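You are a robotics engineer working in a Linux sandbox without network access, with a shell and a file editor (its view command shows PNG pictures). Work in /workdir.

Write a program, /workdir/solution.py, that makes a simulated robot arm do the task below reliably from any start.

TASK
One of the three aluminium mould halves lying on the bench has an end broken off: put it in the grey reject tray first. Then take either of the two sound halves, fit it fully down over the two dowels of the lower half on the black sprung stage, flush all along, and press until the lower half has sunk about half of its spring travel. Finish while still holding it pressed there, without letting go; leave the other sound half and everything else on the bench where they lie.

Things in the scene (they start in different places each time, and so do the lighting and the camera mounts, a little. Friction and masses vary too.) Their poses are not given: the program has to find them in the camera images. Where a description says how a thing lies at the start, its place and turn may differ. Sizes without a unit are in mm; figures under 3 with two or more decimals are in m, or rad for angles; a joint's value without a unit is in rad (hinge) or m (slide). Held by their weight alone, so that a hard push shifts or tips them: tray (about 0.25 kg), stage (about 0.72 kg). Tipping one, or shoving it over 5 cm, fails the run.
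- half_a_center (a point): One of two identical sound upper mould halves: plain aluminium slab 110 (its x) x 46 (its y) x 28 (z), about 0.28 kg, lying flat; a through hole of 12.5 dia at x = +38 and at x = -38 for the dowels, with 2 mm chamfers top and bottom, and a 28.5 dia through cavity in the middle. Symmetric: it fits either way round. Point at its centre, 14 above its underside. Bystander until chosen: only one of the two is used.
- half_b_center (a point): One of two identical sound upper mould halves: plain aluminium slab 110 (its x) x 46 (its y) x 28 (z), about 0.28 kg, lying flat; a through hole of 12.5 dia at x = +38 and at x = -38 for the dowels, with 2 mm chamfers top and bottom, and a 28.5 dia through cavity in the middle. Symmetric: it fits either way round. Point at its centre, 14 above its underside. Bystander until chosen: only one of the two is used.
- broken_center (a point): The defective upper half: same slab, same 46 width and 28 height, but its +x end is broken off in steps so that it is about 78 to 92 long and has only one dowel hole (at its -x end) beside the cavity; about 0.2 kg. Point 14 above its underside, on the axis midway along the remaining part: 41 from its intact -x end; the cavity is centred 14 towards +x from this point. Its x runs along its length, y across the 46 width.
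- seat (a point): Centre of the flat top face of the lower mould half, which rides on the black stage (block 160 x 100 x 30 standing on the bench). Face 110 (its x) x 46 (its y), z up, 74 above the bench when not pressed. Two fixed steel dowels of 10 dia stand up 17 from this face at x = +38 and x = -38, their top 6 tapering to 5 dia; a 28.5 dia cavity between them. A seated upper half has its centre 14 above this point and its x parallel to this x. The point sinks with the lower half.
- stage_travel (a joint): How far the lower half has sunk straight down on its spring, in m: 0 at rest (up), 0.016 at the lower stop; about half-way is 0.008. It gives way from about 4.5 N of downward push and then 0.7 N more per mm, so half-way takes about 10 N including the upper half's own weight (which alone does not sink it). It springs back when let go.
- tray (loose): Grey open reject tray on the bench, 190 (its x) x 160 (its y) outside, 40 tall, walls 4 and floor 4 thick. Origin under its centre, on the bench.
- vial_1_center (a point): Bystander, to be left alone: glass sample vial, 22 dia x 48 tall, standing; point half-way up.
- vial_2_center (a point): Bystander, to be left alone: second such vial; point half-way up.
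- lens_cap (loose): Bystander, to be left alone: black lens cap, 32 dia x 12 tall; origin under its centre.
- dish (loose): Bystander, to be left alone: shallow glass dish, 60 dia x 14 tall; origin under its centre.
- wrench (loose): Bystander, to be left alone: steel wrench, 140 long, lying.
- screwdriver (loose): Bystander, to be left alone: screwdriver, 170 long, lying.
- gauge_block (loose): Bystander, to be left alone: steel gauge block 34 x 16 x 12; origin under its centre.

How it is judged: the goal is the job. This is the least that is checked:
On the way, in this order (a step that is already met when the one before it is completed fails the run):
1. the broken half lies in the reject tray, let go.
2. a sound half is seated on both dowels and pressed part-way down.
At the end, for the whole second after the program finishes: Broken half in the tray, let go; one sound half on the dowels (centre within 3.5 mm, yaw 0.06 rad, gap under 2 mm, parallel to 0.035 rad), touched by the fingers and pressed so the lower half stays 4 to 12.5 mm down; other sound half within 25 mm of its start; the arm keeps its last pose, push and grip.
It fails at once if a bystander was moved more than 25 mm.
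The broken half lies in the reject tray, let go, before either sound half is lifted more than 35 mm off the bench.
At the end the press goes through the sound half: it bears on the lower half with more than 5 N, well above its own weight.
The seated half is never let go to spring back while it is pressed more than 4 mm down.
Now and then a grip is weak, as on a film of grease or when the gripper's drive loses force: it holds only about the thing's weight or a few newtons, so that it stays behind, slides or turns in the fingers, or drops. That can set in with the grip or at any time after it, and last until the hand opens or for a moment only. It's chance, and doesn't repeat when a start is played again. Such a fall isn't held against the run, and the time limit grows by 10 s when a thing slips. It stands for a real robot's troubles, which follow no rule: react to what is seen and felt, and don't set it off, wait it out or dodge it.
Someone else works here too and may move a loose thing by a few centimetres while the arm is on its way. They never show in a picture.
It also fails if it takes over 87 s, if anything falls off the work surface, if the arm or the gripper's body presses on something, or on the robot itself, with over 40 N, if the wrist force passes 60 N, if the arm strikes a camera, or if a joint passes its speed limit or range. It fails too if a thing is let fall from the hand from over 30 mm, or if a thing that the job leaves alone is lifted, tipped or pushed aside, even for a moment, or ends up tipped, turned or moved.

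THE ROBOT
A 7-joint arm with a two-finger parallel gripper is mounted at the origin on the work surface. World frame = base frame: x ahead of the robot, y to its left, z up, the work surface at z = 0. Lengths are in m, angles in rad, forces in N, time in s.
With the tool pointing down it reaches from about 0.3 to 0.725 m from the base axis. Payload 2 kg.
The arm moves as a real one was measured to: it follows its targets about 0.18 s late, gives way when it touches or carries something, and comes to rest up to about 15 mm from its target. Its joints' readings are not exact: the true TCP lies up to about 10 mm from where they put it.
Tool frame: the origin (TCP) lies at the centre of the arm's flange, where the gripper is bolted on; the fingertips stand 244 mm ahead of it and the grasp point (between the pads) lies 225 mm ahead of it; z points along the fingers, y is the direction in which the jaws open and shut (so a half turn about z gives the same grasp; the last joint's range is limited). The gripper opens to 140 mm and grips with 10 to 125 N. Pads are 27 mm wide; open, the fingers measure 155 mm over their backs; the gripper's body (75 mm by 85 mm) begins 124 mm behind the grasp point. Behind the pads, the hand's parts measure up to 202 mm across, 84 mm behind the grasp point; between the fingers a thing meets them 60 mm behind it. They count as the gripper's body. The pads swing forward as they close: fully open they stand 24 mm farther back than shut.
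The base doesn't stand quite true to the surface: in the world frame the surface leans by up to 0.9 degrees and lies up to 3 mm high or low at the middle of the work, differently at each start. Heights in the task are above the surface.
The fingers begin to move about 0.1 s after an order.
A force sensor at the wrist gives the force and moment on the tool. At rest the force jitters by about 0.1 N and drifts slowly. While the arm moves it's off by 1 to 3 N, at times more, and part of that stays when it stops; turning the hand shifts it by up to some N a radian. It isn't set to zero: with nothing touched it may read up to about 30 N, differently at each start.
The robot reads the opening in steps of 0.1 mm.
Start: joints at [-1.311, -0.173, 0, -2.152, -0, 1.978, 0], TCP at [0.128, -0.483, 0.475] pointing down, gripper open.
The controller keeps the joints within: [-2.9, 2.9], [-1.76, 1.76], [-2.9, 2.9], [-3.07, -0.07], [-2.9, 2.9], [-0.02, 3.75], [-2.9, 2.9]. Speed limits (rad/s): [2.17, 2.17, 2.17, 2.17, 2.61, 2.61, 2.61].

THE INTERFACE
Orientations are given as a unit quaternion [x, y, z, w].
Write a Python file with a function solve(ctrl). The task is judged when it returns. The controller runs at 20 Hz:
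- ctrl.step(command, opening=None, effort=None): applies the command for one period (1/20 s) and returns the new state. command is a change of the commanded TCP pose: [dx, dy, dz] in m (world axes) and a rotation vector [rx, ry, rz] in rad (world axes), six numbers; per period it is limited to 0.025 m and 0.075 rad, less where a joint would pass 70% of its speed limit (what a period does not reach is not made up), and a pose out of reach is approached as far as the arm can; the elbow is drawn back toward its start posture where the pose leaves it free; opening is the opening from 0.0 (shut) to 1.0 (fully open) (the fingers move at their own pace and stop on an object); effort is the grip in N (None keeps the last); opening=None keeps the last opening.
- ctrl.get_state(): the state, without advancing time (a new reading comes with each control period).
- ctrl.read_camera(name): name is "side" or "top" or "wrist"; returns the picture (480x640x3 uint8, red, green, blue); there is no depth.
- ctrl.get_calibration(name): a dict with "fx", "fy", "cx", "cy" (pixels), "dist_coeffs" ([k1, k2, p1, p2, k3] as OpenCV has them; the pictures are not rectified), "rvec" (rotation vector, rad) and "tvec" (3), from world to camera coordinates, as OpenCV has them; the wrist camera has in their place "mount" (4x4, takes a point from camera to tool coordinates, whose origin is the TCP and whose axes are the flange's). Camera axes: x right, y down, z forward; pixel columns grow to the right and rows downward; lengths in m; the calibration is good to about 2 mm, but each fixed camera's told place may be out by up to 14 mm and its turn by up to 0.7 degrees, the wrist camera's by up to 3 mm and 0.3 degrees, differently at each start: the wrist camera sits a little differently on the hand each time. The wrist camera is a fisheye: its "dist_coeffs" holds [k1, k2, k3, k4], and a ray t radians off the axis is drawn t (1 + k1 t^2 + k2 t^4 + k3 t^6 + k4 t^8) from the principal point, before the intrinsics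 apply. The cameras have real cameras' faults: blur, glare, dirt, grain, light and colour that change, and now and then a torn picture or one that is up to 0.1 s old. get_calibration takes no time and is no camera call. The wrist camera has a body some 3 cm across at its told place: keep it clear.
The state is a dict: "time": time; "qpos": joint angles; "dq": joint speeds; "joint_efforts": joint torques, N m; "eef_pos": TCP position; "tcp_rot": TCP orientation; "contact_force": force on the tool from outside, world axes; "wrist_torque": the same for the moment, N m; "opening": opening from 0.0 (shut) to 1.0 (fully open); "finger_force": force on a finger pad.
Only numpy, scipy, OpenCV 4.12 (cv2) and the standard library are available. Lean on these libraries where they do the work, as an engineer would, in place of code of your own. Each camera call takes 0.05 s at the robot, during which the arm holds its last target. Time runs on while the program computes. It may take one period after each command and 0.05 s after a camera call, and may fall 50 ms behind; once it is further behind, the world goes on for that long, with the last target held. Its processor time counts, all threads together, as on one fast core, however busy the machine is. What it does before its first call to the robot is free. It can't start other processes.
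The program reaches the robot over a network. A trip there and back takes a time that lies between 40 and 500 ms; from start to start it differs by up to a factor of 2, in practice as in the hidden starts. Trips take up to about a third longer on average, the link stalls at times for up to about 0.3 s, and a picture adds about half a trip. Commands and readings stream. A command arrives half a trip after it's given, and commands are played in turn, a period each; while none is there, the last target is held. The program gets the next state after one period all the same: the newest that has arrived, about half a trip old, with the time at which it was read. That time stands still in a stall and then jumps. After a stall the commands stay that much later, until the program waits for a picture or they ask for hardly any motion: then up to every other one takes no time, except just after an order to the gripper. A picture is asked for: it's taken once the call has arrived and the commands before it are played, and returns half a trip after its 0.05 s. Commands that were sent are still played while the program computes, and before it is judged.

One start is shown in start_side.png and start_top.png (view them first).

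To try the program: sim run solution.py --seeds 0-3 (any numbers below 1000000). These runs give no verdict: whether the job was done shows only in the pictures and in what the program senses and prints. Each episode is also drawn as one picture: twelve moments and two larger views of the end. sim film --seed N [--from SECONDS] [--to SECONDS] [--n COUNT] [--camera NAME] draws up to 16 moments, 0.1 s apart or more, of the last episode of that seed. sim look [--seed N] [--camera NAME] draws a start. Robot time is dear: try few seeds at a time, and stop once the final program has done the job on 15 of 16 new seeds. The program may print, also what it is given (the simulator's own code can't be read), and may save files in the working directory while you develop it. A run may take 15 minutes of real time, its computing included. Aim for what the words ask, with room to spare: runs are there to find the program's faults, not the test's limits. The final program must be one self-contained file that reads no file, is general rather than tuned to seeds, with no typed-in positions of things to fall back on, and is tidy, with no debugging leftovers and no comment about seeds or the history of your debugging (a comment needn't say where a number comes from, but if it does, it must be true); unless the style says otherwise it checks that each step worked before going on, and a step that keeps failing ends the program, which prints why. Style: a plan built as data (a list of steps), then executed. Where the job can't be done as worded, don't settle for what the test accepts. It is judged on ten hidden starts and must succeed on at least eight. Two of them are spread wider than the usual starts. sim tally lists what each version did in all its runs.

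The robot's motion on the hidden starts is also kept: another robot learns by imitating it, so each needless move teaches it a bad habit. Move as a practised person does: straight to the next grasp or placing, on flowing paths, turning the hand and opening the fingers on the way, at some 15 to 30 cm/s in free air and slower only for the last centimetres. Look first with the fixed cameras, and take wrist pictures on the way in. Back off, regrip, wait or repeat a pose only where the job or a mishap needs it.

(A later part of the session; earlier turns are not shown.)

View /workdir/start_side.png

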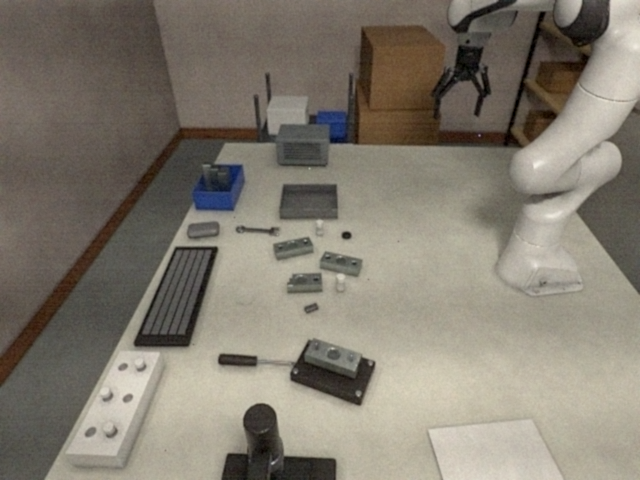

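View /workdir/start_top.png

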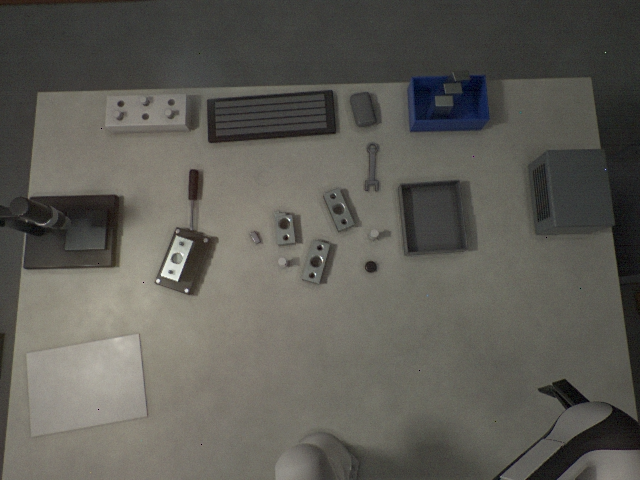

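```bash
cd /workdir; cat > lg.py <<'E'
import pickle,sys
from solution import *
np.set_printoptions(precision=1,suppress=True,linewidth=200,formatter={'float':lambda x:'%6.1f'%x})
def hand(b):
    T=frame(*b['eef_pos']); T[:3,:3]=Rotation.from_quat(b['tcp_rot']).as_matrix(); return T@HAND_IN_TOOL
def load(t): return pickle.load(open('d/r_%s.pkl'%t,'rb'))
if __name__=='__main__':
  d=load(sys.argv[1]); a,b=float(sys.argv[2]),float(sys.argv[3]); k=int(sys.argv[4]) if len(sys.argv)>4 else 2
  L=[l for l in d['log'] if a<=l[2]['time']<=b]; F0=np.mean([np.r_[l[2]['contact_force'],l[2]['wrist_torque']] for l in L[:5]],0)
  for g,tr,s in L[::k]:
    p=coords(hand(s),g[5]); F=np.r_[s['contact_force'],s['wrist_torque']]-F0
    M=F[3:]-np.cross(hand(s)[:3,3]-s['eef_pos'],F[:3])
    print('%5.2f z %5.1f %5.1f'%(s['time'],g[2]*1e3,p[2]*1e3),((p-g)*1e3)[[0,1,3,4,5]],(tr*1e3)[[0,1,3,4,5]],F[:3],M[:2]*100,'%.1f %.0f'%(s['opening']*140,s['finger_force']))
E
cat > wp.py <<'E'
from lg import *
rows=[]
for t in sys.argv[1:]:
    ims=[p[1][:,:,::-1] for p in load(t)['pics'] if p[0]=='wrist']
    ims=[np.clip(i*(200/np.percentile(i,95)),0,255).astype('uint8') for i in ims]
    while len(ims)%3: ims.append(ims[0]*0)
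    rows+=[np.hstack(ims[i:i+3]) for i in range(0,len(ims),3)]
cv2.imwrite('pics/m0.png',np.vstack(rows))
E
python3 wp.py 36148 20144; python3 lg.py 36148 4.4 11; python3 lg.py 36148 22.8 31;  python3 lg.py 20144 21.5 31
```

View /workdir/pics/m0.png

View /workdir/pics/film_20_2.png

```text
 4.58 z 125.0 124.0 [  -3.4    1.9    6.9   -7.8   12.1] [   1.1   -0.6   -2.3    2.4   -4.4] [   0.1    0.3    0.1] [  -7.4    1.8] 72.0 0
 4.68 z 124.7 124.2 [  -3.4    2.0    6.1   -7.7   -8.5] [   2.2   -1.2   -4.5    5.1   -9.6] [  -0.1   -0.2   -0.1] [   4.8   -1.5] 72.0 0
 4.73 z 124.2 124.2 [  -3.5    2.4    5.9   -7.7  -55.6] [   2.8   -1.5   -5.3    6.5  -12.2] [   0.1    0.0    0.1] [  -0.7    2.7] 72.0 0
 4.73 z 123.3 124.2 [  -3.8    3.1    5.9   -7.7 -129.3] [   3.0   -1.7   -5.6    7.1  -13.4] [   0.1    0.0    0.1] [  -0.7    2.7] 72.0 0
 4.94 z 122.3 124.3 [  -4.2    3.4    4.6   -6.5 -219.0] [   3.2   -1.7   -5.6    7.3  -14.0] [  -0.1   -0.2   -0.3] [   6.0   -1.1] 72.0 0
 5.08 z 121.3 124.9 [  -4.1    3.7    2.6   -4.8 -309.8] [   3.2   -1.7   -5.6    7.3  -14.0] [  -0.0   -0.0   -0.4] [  -0.2   -1.6] 72.0 0
 5.17 z 120.2 125.1 [  -4.0    4.5    1.7   -4.0 -400.1] [   3.2   -1.7   -5.6    7.3  -14.0] [  -0.2   -0.1   -0.4] [   4.0   -4.9] 72.0 0
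 5.28 z 119.2 124.8 [  -3.7    5.7    0.5   -2.7 -480.1] [   2.7   -1.5   -4.8    6.2  -11.9] [  -0.2   -0.2   -0.0] [   5.8   -5.3] 72.0 0
 5.38 z 118.1 124.3 [  -3.4    6.9   -0.0   -1.9 -532.4] [   1.9   -1.1   -3.4    4.5   -8.6] [  -0.4    0.6   -0.6] [  -9.7  -11.2] 72.0 0
 5.47 z 117.1 123.4 [  -3.2    7.7   -0.1   -1.1 -563.6] [   1.4   -0.8   -2.5    3.2   -6.2] [  -0.2   -0.3   -0.3] [  11.1   -7.6] 72.0 0
 5.58 z 116.0 122.2 [  -3.3    7.7    0.2    0.1 -569.1] [   1.0   -0.6   -1.8    2.3   -4.5] [  -0.6    0.5   -0.1] [  -7.4  -18.6] 72.0 0
 5.65 z 115.0 121.4 [  -3.6    7.7    0.4    1.0 -596.3] [   0.7   -0.4   -1.3    1.7   -3.2] [  -0.1    0.1   -0.7] [   1.6   -8.3] 72.0 0
 5.73 z 113.9 120.5 [  -3.9    7.7    0.8    2.1 -613.9] [   0.5   -0.3   -0.9    1.2   -2.3] [   0.6   -0.8   -0.1] [  25.4    6.3] 72.0 0
 5.88 z 112.9 119.1 [  -4.8    7.3    1.0    4.3 -567.0] [   0.4   -0.2   -0.7    0.9   -1.7] [   0.6   -1.1   -0.3] [  37.1    6.1] 72.0 0
 5.97 z 111.8 118.5 [  -5.4    7.6    1.1    5.1 -580.2] [   0.3   -0.2   -0.5    0.6   -1.2] [  -0.5    0.2   -0.3] [   5.6  -20.5] 72.0 0
 6.08 z 110.8 117.8 [  -6.1    7.7    1.1    6.2 -562.6] [   0.2   -0.1   -0.4    0.5   -0.9] [  -0.5   -0.3   -0.1] [  20.8  -20.2] 72.0 0
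 6.17 z 109.7 117.3 [  -6.7    8.0    1.2    7.1 -576.2] [   0.1   -0.1   -0.3    0.3   -0.6] [   0.1   -0.2   -0.0] [  19.2   -6.6] 72.0 0
 6.27 z 108.7 116.5 [  -7.4    8.2    1.4    8.3 -574.8] [   0.1   -0.1   -0.2    0.2   -0.5] [   0.4   -1.3   -0.3] [  48.3   -1.5] 72.0 0
 6.36 z 107.6 115.6 [  -8.1    8.4    1.6    9.6 -581.5] [   0.1   -0.0   -0.1    0.2   -0.3] [  -0.3    0.5   -0.5] [   6.1  -17.3] 72.0 0
 6.46 z 106.6 114.6 [  -8.7    8.6    1.9   10.8 -580.7] [   0.1   -0.0   -0.1    0.1   -0.2] [   0.2    0.2    0.0] [  15.3   -4.0] 72.0 0
 6.58 z 105.5 113.5 [  -8.9    8.7    2.2   11.0 -565.0] [   0.0   -0.0   -0.1    0.1   -0.2] [   0.8   -0.3   -1.1] [  29.2    9.3] 72.0 0
 6.67 z 104.5 112.5 [  -9.1    8.9    2.5   10.9 -572.3] [   0.0   -0.0   -0.1    0.1   -0.1] [  -0.2   -0.6   -0.9] [  38.6  -13.0] 72.0 0
 6.77 z 103.4 111.4 [  -9.2    9.2    2.8   10.7 -572.0] [   0.0   -0.0   -0.0    0.0   -0.1] [   1.3    0.4   -0.5] [  15.7   23.1] 72.0 0
 6.85 z 102.4 110.5 [  -9.4    9.5    3.1   10.6 -587.0] [   0.0   -0.0   -0.0    0.0   -0.1] [   0.9   -0.0    0.2] [  28.3   13.7] 72.0 0
 6.92 z 101.3 109.7 [  -9.6    9.9    3.3   10.5 -609.6] [   0.0   -0.0   -0.0    0.0   -0.0] [   0.7   -0.0    0.7] [  28.8   10.6] 72.0 0
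 7.06 z 100.3 108.3 [  -9.6   10.0    3.8   10.3 -579.4] [   0.0   -0.0   -0.0    0.0   -0.0] [   0.5    0.2   -0.3] [  25.3    8.3] 72.0 0
 7.15 z  99.2 107.3 [  -9.8   10.3    4.1   10.2 -586.9] [   0.0   -0.0   -0.0    0.0   -0.0] [   1.2    0.1    0.3] [  28.3   25.6] 72.0 0
 7.28 z  98.2 106.0 [  -9.9   10.4    4.5   10.0 -564.3] [   0.0   -0.0   -0.0    0.0   -0.0] [   0.5   -0.8    0.9] [  51.9   11.6] 72.0 0
 7.37 z  97.1 105.0 [ -10.0   10.7    4.8    9.9 -571.9] [   0.0   -0.0   -0.0    0.0   -0.0] [  -0.0    0.4   -0.1] [  23.6    0.0] 72.0 0
 7.48 z  96.1 103.8 [ -10.1   10.9    5.2    9.8 -556.9] [   0.0   -0.0   -0.0    0.0   -0.0] [   0.5    0.0   -0.4] [  34.1   15.4] 72.0 0
 7.58 z  95.0 102.8 [ -10.1   11.3    5.6    9.6 -564.5] [   0.0   -0.0   -0.0    0.0   -0.0] [   1.0    0.1    0.3] [  33.2   29.7] 72.0 0
 7.67 z  94.0 101.8 [ -10.1   11.6    6.1    9.5 -564.7] [   0.0   -0.0   -0.0    0.0   -0.0] [   0.8   -0.2    0.1] [  40.9   25.0] 72.0 0
 7.78 z  92.9 100.8 [ -10.0   11.9    6.5    9.3 -564.8] [   0.0   -0.0   -0.0    0.0   -0.0] [  -0.1    1.0   -0.7] [  13.5    6.3] 72.0 0
 7.88 z  90.9  99.7 [  -9.9   12.0    6.7    9.2 -556.9] [   0.0   -0.0   -0.0    0.0   -0.0] [  -0.2   -0.5   -0.0] [  49.2    5.4] 72.0 0
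 7.97 z  85.5  98.8 [  -9.8   12.2    6.6    9.1 -561.0] [   0.0   -0.0   -0.0    0.0   -0.0] [  -0.1    0.2    0.2] [  30.9    9.3] 72.0 0
 8.05 z  74.5  98.0 [  -9.8   12.3    6.4    9.1 -564.2] [   0.0   -0.0   -0.0    0.0   -0.0] [   0.3    0.8    0.3] [  17.0   19.9] 72.0 0
 8.18 z  60.5  96.7 [  -9.4   11.6    6.3    8.9 -479.6] [   0.0   -0.0   -0.0    0.0   -0.0] [   0.2    0.2   -0.2] [  32.9   20.9] 72.0 0
 8.25 z  50.7  95.9 [  -9.1   11.0    6.2    8.9 -413.7] [   0.0   -0.0   -0.0    0.0   -0.0] [   0.3    0.8   -0.2] [  17.2   23.8] 72.0 0
 8.38 z  44.3  94.4 [  -8.6    9.9    6.1    8.7 -300.7] [   0.0   -0.0   -0.0    0.0   -0.0] [  -0.1    0.6   -0.3] [  21.1   17.7] 72.0 0
 8.48 z  38.3  91.6 [  -8.0    9.0    5.8    8.1 -204.9] [   0.0   -0.0   -0.0    0.0   -0.0] [   0.8   -0.0    0.2] [  36.6   41.8] 72.0 0
 8.57 z  32.3  86.5 [  -6.8    8.0    6.0    7.1 -132.8] [   0.0   -0.0   -0.0    0.0   -0.0] [   0.4    0.2   -0.3] [  33.0   33.2] 72.0 0
 8.65 z  26.3  79.6 [  -5.5    7.2    7.5    6.3  -89.5] [   1.8   -2.2   -2.0   -2.0   30.6] [   0.5    0.4    0.4] [  25.8   34.1] 72.0 0
 8.73 z  21.3  69.5 [  -4.2    6.0   10.6    6.2  -61.1] [   3.5   -4.6   -5.1   -4.1   40.0] [   1.4    0.2   -1.3] [  29.2   58.5] 72.0 0
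 8.86 z  19.7  54.3 [  -3.2    4.4   14.6    8.0  -42.1] [   3.6   -5.0   -8.8   -5.5   40.0] [  -0.2    0.0   -0.8] [  29.2   19.6] 72.0 0
 8.98 z  19.7  43.3 [  -2.4    3.7   14.8    9.3  -34.1] [   3.3   -4.5  -11.9   -7.1   39.0] [  -0.0    0.2   -0.4] [  25.7   23.1] 72.0 0
 9.03 z  19.7  40.6 [  -2.1    3.6   14.1    9.3  -32.5] [   2.8   -4.1  -13.3   -8.2   36.4] [  -0.3   -0.0   -0.8] [  32.2   16.1] 72.0 0
 9.18 z  19.7  33.1 [  -0.8    3.2   10.8    7.9  -17.2] [   3.5   -5.4  -14.6  -10.0   40.0] [   0.3    0.9   -0.6] [  14.6   33.8] 72.0 0
 9.28 z  19.7  28.5 [   0.4    1.8    8.3    5.4   -1.4] [   3.8   -6.6  -15.4  -10.8   40.0] [   0.6    0.4   -0.7] [  23.7   38.3] 72.0 0
 9.33 z  19.7  25.9 [   0.8    0.6    6.5    4.5    3.5] [   3.6   -6.6  -15.9  -10.9   40.0] [   0.5    0.4   -0.4] [  22.4   36.7] 72.0 0
 9.48 z  19.7  22.1 [   1.7   -1.6    0.8    2.8    8.9] [   3.6   -6.6  -15.9  -10.9   40.0] [  -0.1    0.5   -0.7] [  19.8   23.4] 72.0 0
 9.58 z  19.7  21.7 [   2.5   -1.8   -3.5    1.3   10.7] [   3.6   -6.6  -15.9  -10.9   40.0] [   0.3    0.4   -0.3] [  25.2   32.8] 72.0 0
 9.62 z  19.7  21.6 [   2.8   -1.9   -4.8    0.8   11.7] [   3.6   -6.6  -15.9  -10.9   40.0] [   0.0    0.6   -0.5] [  21.4   27.0] 72.0 0
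 9.78 z  19.7  21.3 [   3.6   -3.0  -10.8   -1.2   15.3] [   3.6   -6.6  -15.9  -10.9   40.0] [   0.0    1.1    0.4] [  39.2   33.0] 72.0 0
 9.84 z  19.7  21.1 [   3.7   -3.5  -12.8   -1.3   16.5] [   3.6   -6.6  -15.9  -10.9   40.0] [  -0.8    2.2    0.7] [  52.8   29.3] 69.7 1
 9.92 z  19.7  20.9 [   3.7   -3.7  -14.9   -0.8   17.8] [   3.6   -6.6  -15.9  -10.9   40.0] [  -0.3    0.9   -0.3] [  37.8   27.0] 51.7 0
10.06 z  20.1  21.9 [   4.2   -5.8  -20.3   -2.5   19.2] [   2.2   -5.2  -10.4   -9.8   34.4] [   0.4    0.4   -2.0] [  23.6   30.5] 42.9 54
10.17 z  24.1  21.5 [   4.0   -6.4  -22.3   -1.7   20.2] [   0.9   -2.8   -2.5   -9.3   27.3] [  -0.5    1.2    3.2] [  51.8   37.3] 42.9 54
10.28 z  34.0  21.5 [   4.0   -6.4  -23.5   -1.5   21.1] [   0.2   -1.5    2.2   -9.3   23.3] [  -0.3    1.1    2.3] [  47.3   40.2] 42.9 54
10.36 z  49.8  21.5 [   4.0   -6.4  -23.9   -1.5   21.3] [  -0.1   -0.9    5.0   -9.3   21.1] [  -0.3    0.9    2.5] [  52.6   41.9] 42.9 54
10.47 z  71.7  21.5 [   4.0   -6.4  -23.9   -1.4   21.4] [  -0.3   -0.6    6.5   -9.4   19.9] [  -0.4    1.0    2.3] [  51.8   39.4] 42.9 54
10.57 z  97.2  21.5 [   5.9   -2.6  -22.7   -1.4   11.6] [  -1.3    0.7   11.3   -8.8   15.2] [   0.3    0.3    1.1] [  32.3   36.2] 42.9 54
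10.66 z 116.8  21.5 [  13.2   12.3  -19.3   -1.6  -24.0] [  -2.3    2.3   16.2   -8.3   11.5] [   0.6    0.5   -1.4] [  18.1   39.3] 42.9 54
10.78 z 124.4  22.2 [  24.2   34.5  -12.6   -3.2  -75.0] [  -3.1    3.5   18.2   -7.9   10.6] [   0.3    0.6   -3.7] [  20.5   35.3] 42.9 53
10.88 z 125.0  27.6 [  35.9   57.7   -8.4   -5.9 -125.6] [  -3.9    3.8   17.3   -6.4   11.8] [  -0.1    0.5   -4.1] [  22.7   20.1] 42.9 53
10.92 z 125.0  32.1 [  46.8   80.3   -7.3   -6.2 -173.9] [  -3.9    3.8   17.3   -6.4   11.8] [   0.2    0.5   -3.8] [  24.7   28.8] 42.9 53
23.07 z 135.0 127.0 [  -1.2   -5.9   -8.2    3.0   16.0] [   0.4    1.6    2.6   -0.8   -5.4] [   0.1    0.1   -0.2] [  -2.3    2.0] 43.4 53
23.15 z 135.0 127.0 [  -2.2   -9.3   -7.6    3.2   16.0] [   0.8    3.6    5.4   -2.0  -10.8] [  -0.0   -0.1    0.1] [   2.4   -0.6] 43.4 53
23.27 z 135.0 127.0 [  -4.7  -18.4   -6.1    3.5   15.9] [   1.0    4.5    6.8   -2.5  -13.5] [  -0.1   -0.1   -0.1] [   1.3   -3.0] 43.4 53
23.39 z 135.0 127.0 [  -8.6  -33.4   -3.8    3.9   15.6] [   1.2    4.9    7.5   -2.8  -14.7] [   0.1    0.1   -0.1] [  -4.9    1.7] 43.4 53
23.50 z 135.0 127.3 [ -13.6  -51.3   -0.2    4.1   11.1] [   1.2    5.0    7.7   -2.9  -14.7] [  -0.2   -0.7    0.1] [   7.8   -4.4] 43.4 53
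23.60 z 134.7 128.6 [ -18.4  -66.4    5.1    2.5    6.1] [   1.3    4.8    7.6   -2.8  -13.7] [   0.3   -1.2    0.1] [  12.0    9.5] 43.4 53
23.68 z 133.6 130.1 [ -21.7  -74.0   11.5    0.6    2.4] [   1.3    4.8    7.6   -2.8  -13.7] [   0.4   -1.2    0.1] [   9.1   12.5] 43.4 53
23.77 z 132.1 131.5 [ -22.9  -71.1   19.6   -0.6   -0.3] [   1.3    4.8    7.6   -2.8  -13.7] [   0.9    0.2    0.4] [ -14.8   25.4] 43.4 53
23.87 z 130.6 132.2 [ -22.2  -62.6   26.2   -1.3   -2.0] [   0.9    3.5    5.5   -2.0   -9.9] [   0.3   -0.9   -0.3] [   8.2   14.4] 43.4 53
23.98 z 128.0 132.6 [ -19.0  -47.9   28.0   -3.0   -1.4] [   0.7    2.5    4.0   -1.5   -7.1] [  -0.8   -1.2   -0.2] [  17.6  -16.1] 43.4 53
24.08 z 124.0 132.1 [ -14.9  -29.5   27.3   -3.2   -0.1] [   0.5    1.8    2.9   -1.1   -5.2] [   0.2    0.1   -0.1] [  -1.0    3.6] 43.4 53
24.20 z 120.6 129.7 [ -11.5  -12.4   26.7   -0.6    1.1] [   0.5    1.8    2.9   -1.1   -5.2] [   0.3    0.5    1.0] [   1.7    4.5] 43.4 53
24.24 z 119.6 128.5 [ -10.6   -7.9   26.2    1.0    1.8] [   0.5    1.8    2.9   -1.1   -5.2] [   0.0    0.9    0.3] [  -8.1   -0.1] 43.4 53
24.37 z 119.6 124.5 [  -8.3   -0.4   23.2    5.9    3.3] [   0.5    1.8    2.9   -1.1   -5.2] [  -0.1    0.5   -0.2] [  -4.8   -4.3] 43.4 53
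24.48 z 119.6 120.6 [  -6.7    1.1   19.9    9.5    4.1] [   0.5    1.8    2.9   -1.1   -5.2] [   0.1    0.4    0.4] [  -6.0   -2.4] 43.4 53
24.59 z 119.6 117.0 [  -6.5   -0.1   15.7   13.7    3.2] [   3.8    1.5   -6.6   -6.5   -7.3] [   0.7    0.0   -0.3] [  -2.3   10.7] 43.4 53
24.68 z 119.6 114.7 [  -6.7   -1.3   12.8   16.5    2.2] [   5.5    1.9   -9.3  -11.3   -7.7] [   0.2   -0.1   -0.7] [   0.5   -0.3] 43.4 53
24.79 z 119.6 113.6 [  -6.7   -1.9   10.8   17.4    1.8] [   6.4    2.6   -9.3  -14.7   -7.4] [   0.0   -0.1   -0.3] [   2.3   -3.3] 43.4 53
24.89 z 119.6 113.6 [  -6.5   -1.9    9.9   16.5    2.0] [   6.8    3.2   -8.4  -16.5   -7.2] [   0.1   -0.2   -0.3] [   6.5    2.4] 43.4 53
24.97 z 119.6 114.0 [  -5.6   -1.8    8.6   13.9    2.1] [   6.8    3.4   -7.6  -16.9   -7.2] [  -0.1    0.4   -0.4] [ -11.2   -3.2] 43.4 53
25.06 z 119.6 114.5 [  -3.7   -1.5    5.9    9.0    2.1] [   7.4    3.3  -10.1  -16.9   -8.2] [  -0.2    0.0   -0.2] [  -0.5   -8.0] 43.4 53
25.20 z 119.6 114.8 [  -1.8   -0.8    2.8    4.0    2.0] [   8.2    3.3  -12.5  -18.1   -9.0] [   0.2    0.2   -0.5] [  -2.2    2.4] 43.4 53
25.27 z 119.6 114.7 [  -1.4   -0.4    2.0    2.9    2.0] [   8.0    3.2  -12.1  -17.9   -9.2] [   0.0   -0.0   -0.4] [   4.9   -1.8] 43.4 53
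25.39 z 118.6 114.5 [  -1.2    0.0    1.3    2.3    2.1] [   8.0    3.2  -12.1  -17.9   -9.2] [  -0.0    0.2   -0.3] [  -0.1   -0.2] 43.4 53
25.50 z 116.2 114.5 [  -1.0    0.1    0.8    1.8    2.0] [   8.0    3.2  -12.1  -17.9   -9.2] [  -0.4   -0.0   -0.1] [   3.9   -9.8] 43.4 53
25.59 z 113.7 114.5 [  -0.5    0.1    0.4    1.0    1.3] [   8.0    3.2  -12.1  -17.9   -9.2] [  -0.3   -0.1   -0.1] [   5.6   -5.5] 43.4 53
25.65 z 111.2 114.6 [  -0.1    0.2    0.0    0.3    0.8] [   8.0    3.2  -12.1  -17.9   -9.2] [  -0.1    0.0   -0.0] [   1.9   -2.1] 43.4 53
25.77 z 108.7 114.5 [   0.6    0.3   -0.7   -0.7    0.2] [   8.0    3.2  -12.1  -17.9   -9.2] [  -0.1   -0.1   -0.1] [   7.5   -3.0] 43.4 53
25.89 z 106.2 114.0 [   0.7    0.1   -1.9   -0.7    0.1] [   8.0    3.2  -12.1  -17.9   -9.2] [   0.2    0.0   -0.1] [   2.8    5.9] 43.4 53
25.99 z 103.7 112.8 [   0.4   -0.3   -3.8    0.5    0.1] [   8.0    3.2  -12.1  -17.9   -9.2] [   0.3   -0.2   -0.2] [   9.6    6.9] 43.4 53
26.03 z 101.2 112.1 [   0.3   -0.5   -4.7    1.2    0.1] [   8.0    3.2  -12.1  -17.9   -9.2] [   0.1    0.1    0.1] [   1.3    3.1] 43.4 53
26.19 z  98.7 110.4 [   0.1   -0.8   -7.0    2.5   -0.2] [   8.0    3.2  -12.1  -17.9   -9.2] [  -0.5   -0.6    3.4] [   4.1    0.7] 43.4 54
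26.26 z  96.2 110.4 [   0.2   -0.8   -7.3    2.0   -0.3] [   8.0    3.2  -12.1  -17.9   -9.2] [  -0.7   -0.5    3.3] [   6.3    1.6] 43.4 54
26.37 z  93.8 110.2 [   0.3   -0.7   -7.7    1.2   -0.5] [   8.0    3.2  -12.1  -17.9   -9.2] [  -1.1   -0.6    4.0] [   2.6   -3.8] 43.4 54
26.37 z  92.6 110.2 [   0.3   -0.7   -7.7    1.2   -0.5] [   8.0    3.2  -12.1  -17.9   -9.2] [  -1.1   -0.6    4.0] [   2.6   -3.8] 43.4 54
26.59 z  92.4 108.6 [   1.3    0.0   -7.1   -1.2   -0.8] [   8.0    3.2  -12.1  -17.9   -9.2] [  -1.2   -0.8    5.7] [   0.6    1.2] 43.4 54
26.70 z  91.2 107.1 [   1.8    0.4   -7.1   -1.7   -1.0] [   8.0    3.2  -12.1  -17.9   -9.2] [  -1.6   -0.7    6.1] [  -5.3   -3.4] 43.4 54
26.77 z  89.7 106.2 [   2.1    0.6   -6.9   -2.3   -1.1] [   8.0    3.2  -12.1  -17.9   -9.2] [  -1.4   -0.8    7.3] [  -7.7    4.7] 43.4 54
26.89 z  88.2 105.0 [   2.6    1.0   -6.7   -3.3   -1.3] [   8.0    3.2  -12.1  -17.9   -9.2] [  -1.5   -0.9    8.0] [  -7.3    3.6] 43.4 54
26.98 z  86.7 104.5 [   2.9    1.2   -6.5   -4.1   -1.3] [   8.0    3.2  -12.1  -17.9   -9.2] [  -2.1   -0.9    8.0] [  -6.4   -7.3] 43.4 54
27.07 z  85.2 104.3 [   3.2    1.4   -6.6   -4.9   -1.1] [   8.0    3.2  -12.1  -17.9   -9.2] [  -1.8   -0.8    8.2] [ -10.1    0.0] 43.4 54
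27.19 z  83.7 104.1 [   3.4    1.5   -6.6   -5.9   -0.9] [   8.0    3.2  -12.1  -17.9   -9.2] [  -1.6   -0.9    8.2] [  -7.8    5.9] 43.4 54
27.28 z  82.2 103.7 [   3.8    1.7   -6.3   -6.8   -0.9] [   8.0    3.2  -12.1  -17.9   -9.2] [  -1.1   -0.5    8.4] [ -14.9   -4.4] 43.4 54
27.39 z  80.9 103.0 [   4.9    2.3   -4.8   -9.1   -1.2] [   8.0    3.2  -12.1  -17.9   -9.2] [  -1.8   -0.5    9.0] [ -13.0   -6.6] 43.4 54
27.49 z  80.6 102.1 [   5.2    2.5   -4.8   -9.6   -1.1] [   8.0    3.2  -12.1  -17.9   -9.2] [  -1.4   -0.9    9.7] [  -8.3   14.1] 43.4 54
27.58 z  80.6 101.4 [   5.2    2.5   -5.3   -9.6   -1.0] [   8.0    3.2  -12.1  -17.9   -9.2] [  -1.9   -1.0   10.0] [  -9.0    7.3] 43.4 54
27.69 z  80.6 100.7 [   5.2    2.6   -6.0   -9.6   -0.7] [   8.0    3.2  -12.1  -17.9   -9.2] [  -2.1   -0.8   10.8] [ -15.8   11.4] 43.4 54
27.78 z  80.6 100.2 [   5.2    2.6   -6.4   -9.6   -0.6] [   8.0    3.2  -12.1  -17.9   -9.2] [  -2.1   -1.0   11.4] [ -12.2   17.0] 43.4 54
27.90 z  80.6  99.5 [   5.2    2.6   -7.0   -9.6   -0.3] [   8.0    3.2  -12.1  -17.9   -9.2] [  -2.4   -1.1   11.6] [ -13.3   16.9] 43.4 54
27.95 z  80.6  99.3 [   5.2    2.6   -7.3   -9.7   -0.3] [   8.0    3.2  -12.1  -17.9   -9.2] [  -2.6   -0.8   11.8] [ -17.8   13.6] 43.4 54
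28.07 z  80.6  99.2 [   5.2    2.6   -7.7  -10.0   -0.1] [   8.0    3.2  -12.1  -17.9   -9.2] [  -2.4   -0.8   11.8] [ -17.7   21.6] 43.4 54
28.18 z  80.6  99.2 [   5.3    2.6   -8.1  -10.3    0.0] [   8.0    3.2  -12.1  -17.9   -9.2] [  -2.5   -0.9   11.9] [ -12.8   22.2] 43.4 54
28.27 z  81.2  99.2 [   5.3    2.6   -8.3  -10.6    0.1] [   8.0    3.2  -12.1  -17.9   -9.2] [  -2.7   -0.7   11.7] [ -16.6   20.2] 43.4 54
28.36 z  82.7  99.2 [   5.3    2.6   -8.6  -10.8    0.2] [   8.0    3.2  -12.1  -17.9   -9.2] [  -2.6   -0.7   11.7] [ -13.8   21.7] 43.4 54
28.47 z  84.2  99.2 [   5.3    2.6   -8.8  -11.2    0.4] [   8.0    3.2  -12.1  -17.9   -9.2] [  -2.6   -1.0   11.6] [  -7.2   25.3] 43.4 54
28.59 z  85.4  99.2 [   5.3    2.6   -9.2  -11.5    0.6] [   8.0    3.2  -12.1  -17.9   -9.2] [  -2.5   -0.8   11.7] [  -7.5   26.9] 43.4 54
28.68 z  85.7  99.2 [   5.3    2.7   -9.4  -11.7    0.8] [   8.0    3.2  -12.1  -17.9   -9.2] [  -2.2   -0.8   12.1] [  -7.1   32.5] 43.4 54
28.77 z  85.7  99.1 [   5.3    2.6   -9.7  -11.9    0.9] [   8.0    3.2  -12.1  -17.9   -9.2] [  -2.5   -0.7   11.8] [  -8.4   29.4] 43.4 54
28.88 z  85.7  99.1 [   5.3    2.6   -9.9  -12.1    1.0] [   8.0    3.2  -12.1  -17.9   -9.2] [  -2.4   -0.5   11.9] [  -8.7   29.8] 43.4 54
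29.00 z  85.7  99.1 [   5.3    2.6  -10.2  -12.4    1.2] [   8.0    3.2  -12.1  -17.9   -9.2] [  -2.2   -0.6   11.9] [  -1.4   33.6] 43.4 54
29.09 z  85.7  99.1 [   5.3    2.7  -10.4  -12.6    1.3] [   8.0    3.2  -12.1  -17.9   -9.2] [  -2.3   -0.3   11.5] [  -5.5   28.7] 43.4 54
29.17 z  85.7  99.1 [   5.3    2.6  -10.6  -12.7    1.3] [   8.0    3.2  -12.1  -17.9   -9.2] [  -2.3   -0.3   11.9] [  -4.7   31.8] 43.4 54
29.27 z  85.7  99.1 [   5.3    2.6  -10.8  -12.9    1.4] [   8.0    3.2  -12.1  -17.9   -9.2] [  -2.1   -0.4   11.6] [  -1.1   37.8] 43.4 54
29.38 z  85.7  99.1 [   5.4    2.6  -11.0  -13.2    1.6] [   8.0    3.2  -12.1  -17.9   -9.2] [  -2.3   -0.2   12.1] [  -4.2   33.7] 43.4 54
29.49 z  86.3  99.1 [   5.4    2.6  -11.2  -13.4    1.7] [   8.0    3.2  -12.1  -17.9   -9.2] [  -2.1   -0.2   11.8] [  -3.4   38.7] 43.4 54
29.59 z  87.8  99.1 [   5.4    2.6  -11.4  -13.5    1.8] [   8.0    3.2  -12.1  -17.9   -9.2] [  -2.3   -0.3   12.2] [   0.6   36.5] 43.4 54
29.65 z  89.3  99.1 [   5.4    2.6  -11.5  -13.7    1.8] [   8.0    3.2  -12.1  -17.9   -9.2] [  -2.2   -0.5   12.2] [   5.4   38.3] 43.4 54
29.79 z  90.6  99.1 [   5.4    2.6  -11.7  -13.9    2.0] [   8.0    3.2  -12.1  -17.9   -9.2] [  -2.4   -0.3   12.0] [   0.8   35.5] 43.4 54
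29.88 z  91.1  99.1 [   5.4    2.6  -11.9  -14.0    2.0] [   8.0    3.2  -12.1  -17.9   -9.2] [  -2.3   -0.2   11.9] [   2.2   36.8] 43.4 54
29.97 z  91.1  99.1 [   5.4    2.7  -12.0  -14.1    2.1] [   8.0    3.2  -12.1  -17.9   -9.2] [  -2.5   -0.3   12.0] [   5.9   30.1] 43.4 54
30.08 z  91.1  99.1 [   5.4    2.7  -12.1  -14.3    2.2] [   8.0    3.2  -12.1  -17.9   -9.2] [  -3.0   -0.4   11.9] [  -0.9   31.2] 43.4 54
30.19 z  91.1  99.4 [   5.6    2.7  -12.0  -14.9    2.2] [   8.0    3.2  -12.1  -17.9   -9.2] [  -2.8   -0.6   11.5] [  -1.2   31.2] 43.4 54
30.29 z  91.1  99.9 [   5.9    2.8  -11.5  -15.7    2.0] [   8.0    3.2  -12.1  -17.9   -9.2] [  -2.4   -0.4   11.2] [  -3.9   39.4] 43.4 54
30.38 z  91.1 100.3 [   6.1    2.8  -11.2  -16.4    1.8] [   8.0    3.2  -12.1  -17.9   -9.2] [  -2.4   -0.3   11.0] [  -0.6   40.6] 43.4 54
30.48 z  91.1 100.4 [   6.2    2.9  -11.2  -16.7    1.9] [   8.0    3.2  -12.1  -17.9   -9.2] [  -2.4   -0.4   11.1] [   2.6   37.3] 43.4 54
30.59 z  91.1 100.4 [   6.2    2.8  -11.4  -16.8    1.9] [   8.0    3.2  -12.1  -17.9   -9.2] [  -2.5   -0.2   11.1] [  -0.6   37.2] 43.4 54
30.63 z  91.7 100.4 [   6.2    2.8  -11.4  -16.8    1.9] [   8.0    3.2  -12.1  -17.9   -9.2] [  -2.7   -0.2   10.9] [  -0.5   30.4] 43.4 54
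30.63 z  93.1 100.4 [   6.2    2.8  -11.4  -16.8    1.9] [   8.0    3.2  -12.1  -17.9   -9.2] [  -2.7   -0.2   10.9] [  -0.5   30.4] 43.4 54
30.90 z  94.2 100.4 [   6.2    2.8  -11.7  -17.1    2.1] [   8.0    3.2  -12.1  -17.9   -9.2] [  -2.4   -0.4   11.1] [   7.6   40.4] 43.4 54
21.52 z 116.6 120.9 [  -6.6   -0.6  -13.7    9.6  -14.0] [   1.1   -0.3    3.5   -0.7    4.0] [   0.4   -0.0   -0.2] [  -5.4   11.4] 43.5 51
21.63 z 116.6 116.9 [  -6.9    0.9  -10.0   14.8  -12.2] [   4.6   -0.0   10.6   -6.2   11.6] [  -0.2   -0.0   -0.3] [   1.6   -5.3] 43.5 51
21.72 z 116.6 114.5 [  -6.9    2.4   -7.3   17.7  -10.4] [   6.4   -0.9   11.6  -11.5   13.6] [   0.1    0.1    0.4] [   4.3    3.3] 43.5 51
21.82 z 116.6 112.7 [  -7.0    3.6   -4.7   19.7   -9.0] [   7.2   -2.0   10.8  -15.4   13.7] [   0.1    0.2   -0.1] [  -1.6   -0.0] 43.5 51
21.93 z 116.6 112.0 [  -6.7    4.1   -2.7   19.6   -8.6] [   7.6   -3.0    9.1  -18.0   13.3] [  -0.3    0.1    0.1] [   1.0   -6.1] 43.5 51
22.02 z 116.6 112.3 [  -5.8    3.8   -2.0   17.8   -7.1] [   8.2   -3.6    8.8  -19.8   14.1] [  -0.1    0.4   -0.7] [  -7.7   -3.1] 43.5 51
22.10 z 116.6 112.7 [  -4.7    3.2   -1.4   15.4   -5.8] [   9.5   -3.8   10.9  -22.5   16.7] [  -0.1    0.1   -0.4] [   0.0   -2.8] 43.5 51
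22.23 z 116.6 113.1 [  -3.3    1.8   -1.7   11.0   -4.9] [  10.2   -3.9   11.9  -24.5   17.9] [  -0.1   -0.1   -0.3] [   3.0   -0.1] 43.5 51
22.31 z 116.6 113.1 [  -2.8    0.9   -2.2    8.4   -5.1] [  10.3   -3.8   12.0  -25.5   18.2] [  -0.2    0.3   -0.2] [  -9.2   -3.7] 43.5 51
22.42 z 116.6 113.0 [  -2.2    0.1   -2.1    5.9   -4.4] [  10.3   -3.8   11.4  -25.7   18.2] [  -0.4    0.0   -0.1] [  -0.2   -4.5] 43.5 51
22.52 z 116.6 113.0 [  -1.4   -0.3   -1.4    3.8   -2.5] [  10.5   -3.7   11.4  -25.8   18.5] [   0.1   -0.3    0.1] [   7.2    6.7] 43.5 51
22.62 z 115.7 112.9 [  -0.7   -0.5   -0.7    2.1   -1.1] [  10.5   -3.7   11.4  -25.8   18.5] [   0.0    0.1   -0.5] [  -3.2    4.7] 43.5 51
22.73 z 113.3 112.8 [  -0.1   -0.5   -0.1    0.7   -0.4] [  10.5   -3.7   11.4  -25.8   18.5] [   0.0   -0.0   -0.3] [   0.3    5.3] 43.5 51
22.80 z 110.8 112.7 [   0.2   -0.3    0.5   -0.1   -0.2] [  10.5   -3.7   11.4  -25.8   18.5] [   0.0   -0.0   -0.3] [   1.4    5.6] 43.5 51
22.93 z 108.3 112.7 [   0.6    0.0    1.5   -1.1    0.1] [  10.5   -3.7   11.4  -25.8   18.5] [   0.1    0.1    0.0] [  -2.1    9.4] 43.5 51
22.99 z 105.8 112.5 [   0.8    0.2    2.0   -1.7    0.3] [  10.5   -3.7   11.4  -25.8   18.5] [   0.1    0.1   -0.2] [  -1.1    7.6] 43.5 51
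23.12 z 103.3 111.1 [   1.4    0.2    2.7   -2.7    0.5] [  10.5   -3.7   11.4  -25.8   18.5] [   0.0    0.1    0.0] [  -2.1    6.9] 43.5 51
23.22 z 100.8 109.2 [   1.9    0.0    3.1   -3.0    0.5] [  10.5   -3.7   11.4  -25.8   18.5] [   0.3    0.1   -0.0] [  -2.5   12.6] 43.5 51
23.32 z  98.3 106.5 [   2.3   -0.2    3.7   -2.9    0.5] [  10.5   -3.7   11.4  -25.8   18.5] [   0.3   -0.3   -0.2] [   6.0   13.8] 43.5 51
23.40 z  95.8 104.6 [   2.7   -0.4    4.1   -2.9    0.5] [  10.5   -3.7   11.4  -25.8   18.5] [   0.2   -0.2   -0.5] [   5.8   11.5] 43.5 51
23.52 z  93.3 101.8 [   3.2   -0.6    4.6   -3.0    0.6] [  10.5   -3.7   11.4  -25.8   18.5] [  -0.8    0.3    3.5] [   9.9    4.1] 43.5 52
23.59 z  90.9 101.7 [   3.9   -0.9    4.1   -4.8    0.5] [  10.5   -3.7   11.4  -25.8   18.5] [  -1.0    0.6    4.5] [   6.4   -0.4] 43.5 52
23.72 z  89.7 101.8 [   4.8   -1.4    3.4   -7.8    0.2] [  10.5   -3.7   11.4  -25.8   18.5] [  -0.8    0.5    3.2] [  -1.2    1.1] 43.5 52
23.83 z  89.4 101.6 [   5.4   -1.8    3.2   -9.9    0.0] [  10.5   -3.7   11.4  -25.8   18.5] [  -0.7    0.7    4.6] [  -3.1    5.5] 43.5 52
23.89 z  88.3 101.4 [   5.8   -1.9    3.0  -10.8    0.0] [  10.5   -3.7   11.4  -25.8   18.5] [  -0.6    0.8    4.9] [  -4.9   13.8] 43.5 52
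23.98 z  86.8 100.6 [   6.1   -2.0    3.3  -11.4   -0.0] [  10.5   -3.7   11.4  -25.8   18.5] [  -1.2    0.4    5.4] [   8.7    7.0] 43.5 52
24.11 z  85.3  99.1 [   6.3   -2.1    4.1  -11.6   -0.2] [  10.5   -3.7   11.4  -25.8   18.5] [  -1.1    0.5    6.0] [   6.3   18.1] 43.5 52
24.19 z  83.8  98.7 [   6.4   -2.1    4.6  -11.9   -0.4] [  10.5   -3.7   11.4  -25.8   18.5] [  -1.2    0.6    6.2] [   5.2   17.6] 43.5 52
24.32 z  82.3  98.6 [   6.5   -2.2    5.1  -12.7   -0.7] [  10.5   -3.7   11.4  -25.8   18.5] [  -1.5    0.6    6.4] [   5.0   15.6] 43.5 52
24.43 z  80.8  98.1 [   6.7   -2.2    5.5  -13.3   -0.8] [  10.5   -3.7   11.4  -25.8   18.5] [  -1.8    0.4    7.1] [   9.8   13.0] 43.5 52
24.52 z  79.3  97.4 [   6.9   -2.3    5.9  -13.6   -0.9] [  10.5   -3.7   11.4  -25.8   18.5] [  -1.5    0.4    7.5] [  11.4   24.2] 43.5 52
24.63 z  78.0  96.5 [   7.2   -2.4    6.3  -14.0   -1.1] [  10.5   -3.7   11.4  -25.8   18.5] [  -1.7    0.4    7.8] [  13.5   25.2] 43.5 52
24.73 z  77.6  95.9 [   7.4   -2.4    6.6  -14.5   -1.1] [  10.5   -3.7   11.4  -25.8   18.5] [  -1.9    0.5    8.3] [  11.7   24.6] 43.5 52
24.81 z  77.6  95.4 [   7.6   -2.5    6.8  -14.9   -1.2] [  10.5   -3.7   11.4  -25.8   18.5] [  -1.8    0.5    8.6] [  11.4   29.7] 43.5 52
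24.93 z  77.6  94.7 [   7.8   -2.6    7.1  -15.4   -1.3] [  10.5   -3.7   11.4  -25.8   18.5] [  -1.9    0.7    9.1] [   9.4   32.6] 43.5 52
25.01 z  77.6  94.1 [   8.0   -2.6    7.4  -15.7   -1.4] [  10.5   -3.7   11.4  -25.8   18.5] [  -1.9    0.8    9.7] [   7.9   35.6] 43.5 52
25.11 z  77.6  93.8 [   8.1   -2.7    7.7  -16.0   -1.5] [  10.5   -3.7   11.4  -25.8   18.5] [  -1.9    0.9    9.7] [   5.2   40.2] 43.5 52
25.18 z  77.6  93.7 [   8.1   -2.6    8.0  -16.2   -1.6] [  10.5   -3.7   11.4  -25.8   18.5] [  -2.2    0.8    9.7] [   5.1   33.5] 43.5 52
25.33 z  77.6  93.7 [   8.1   -2.7    8.5  -16.7   -1.9] [  10.5   -3.7   11.4  -25.8   18.5] [  -2.0    0.5   10.0] [   9.4   40.5] 43.5 52
```

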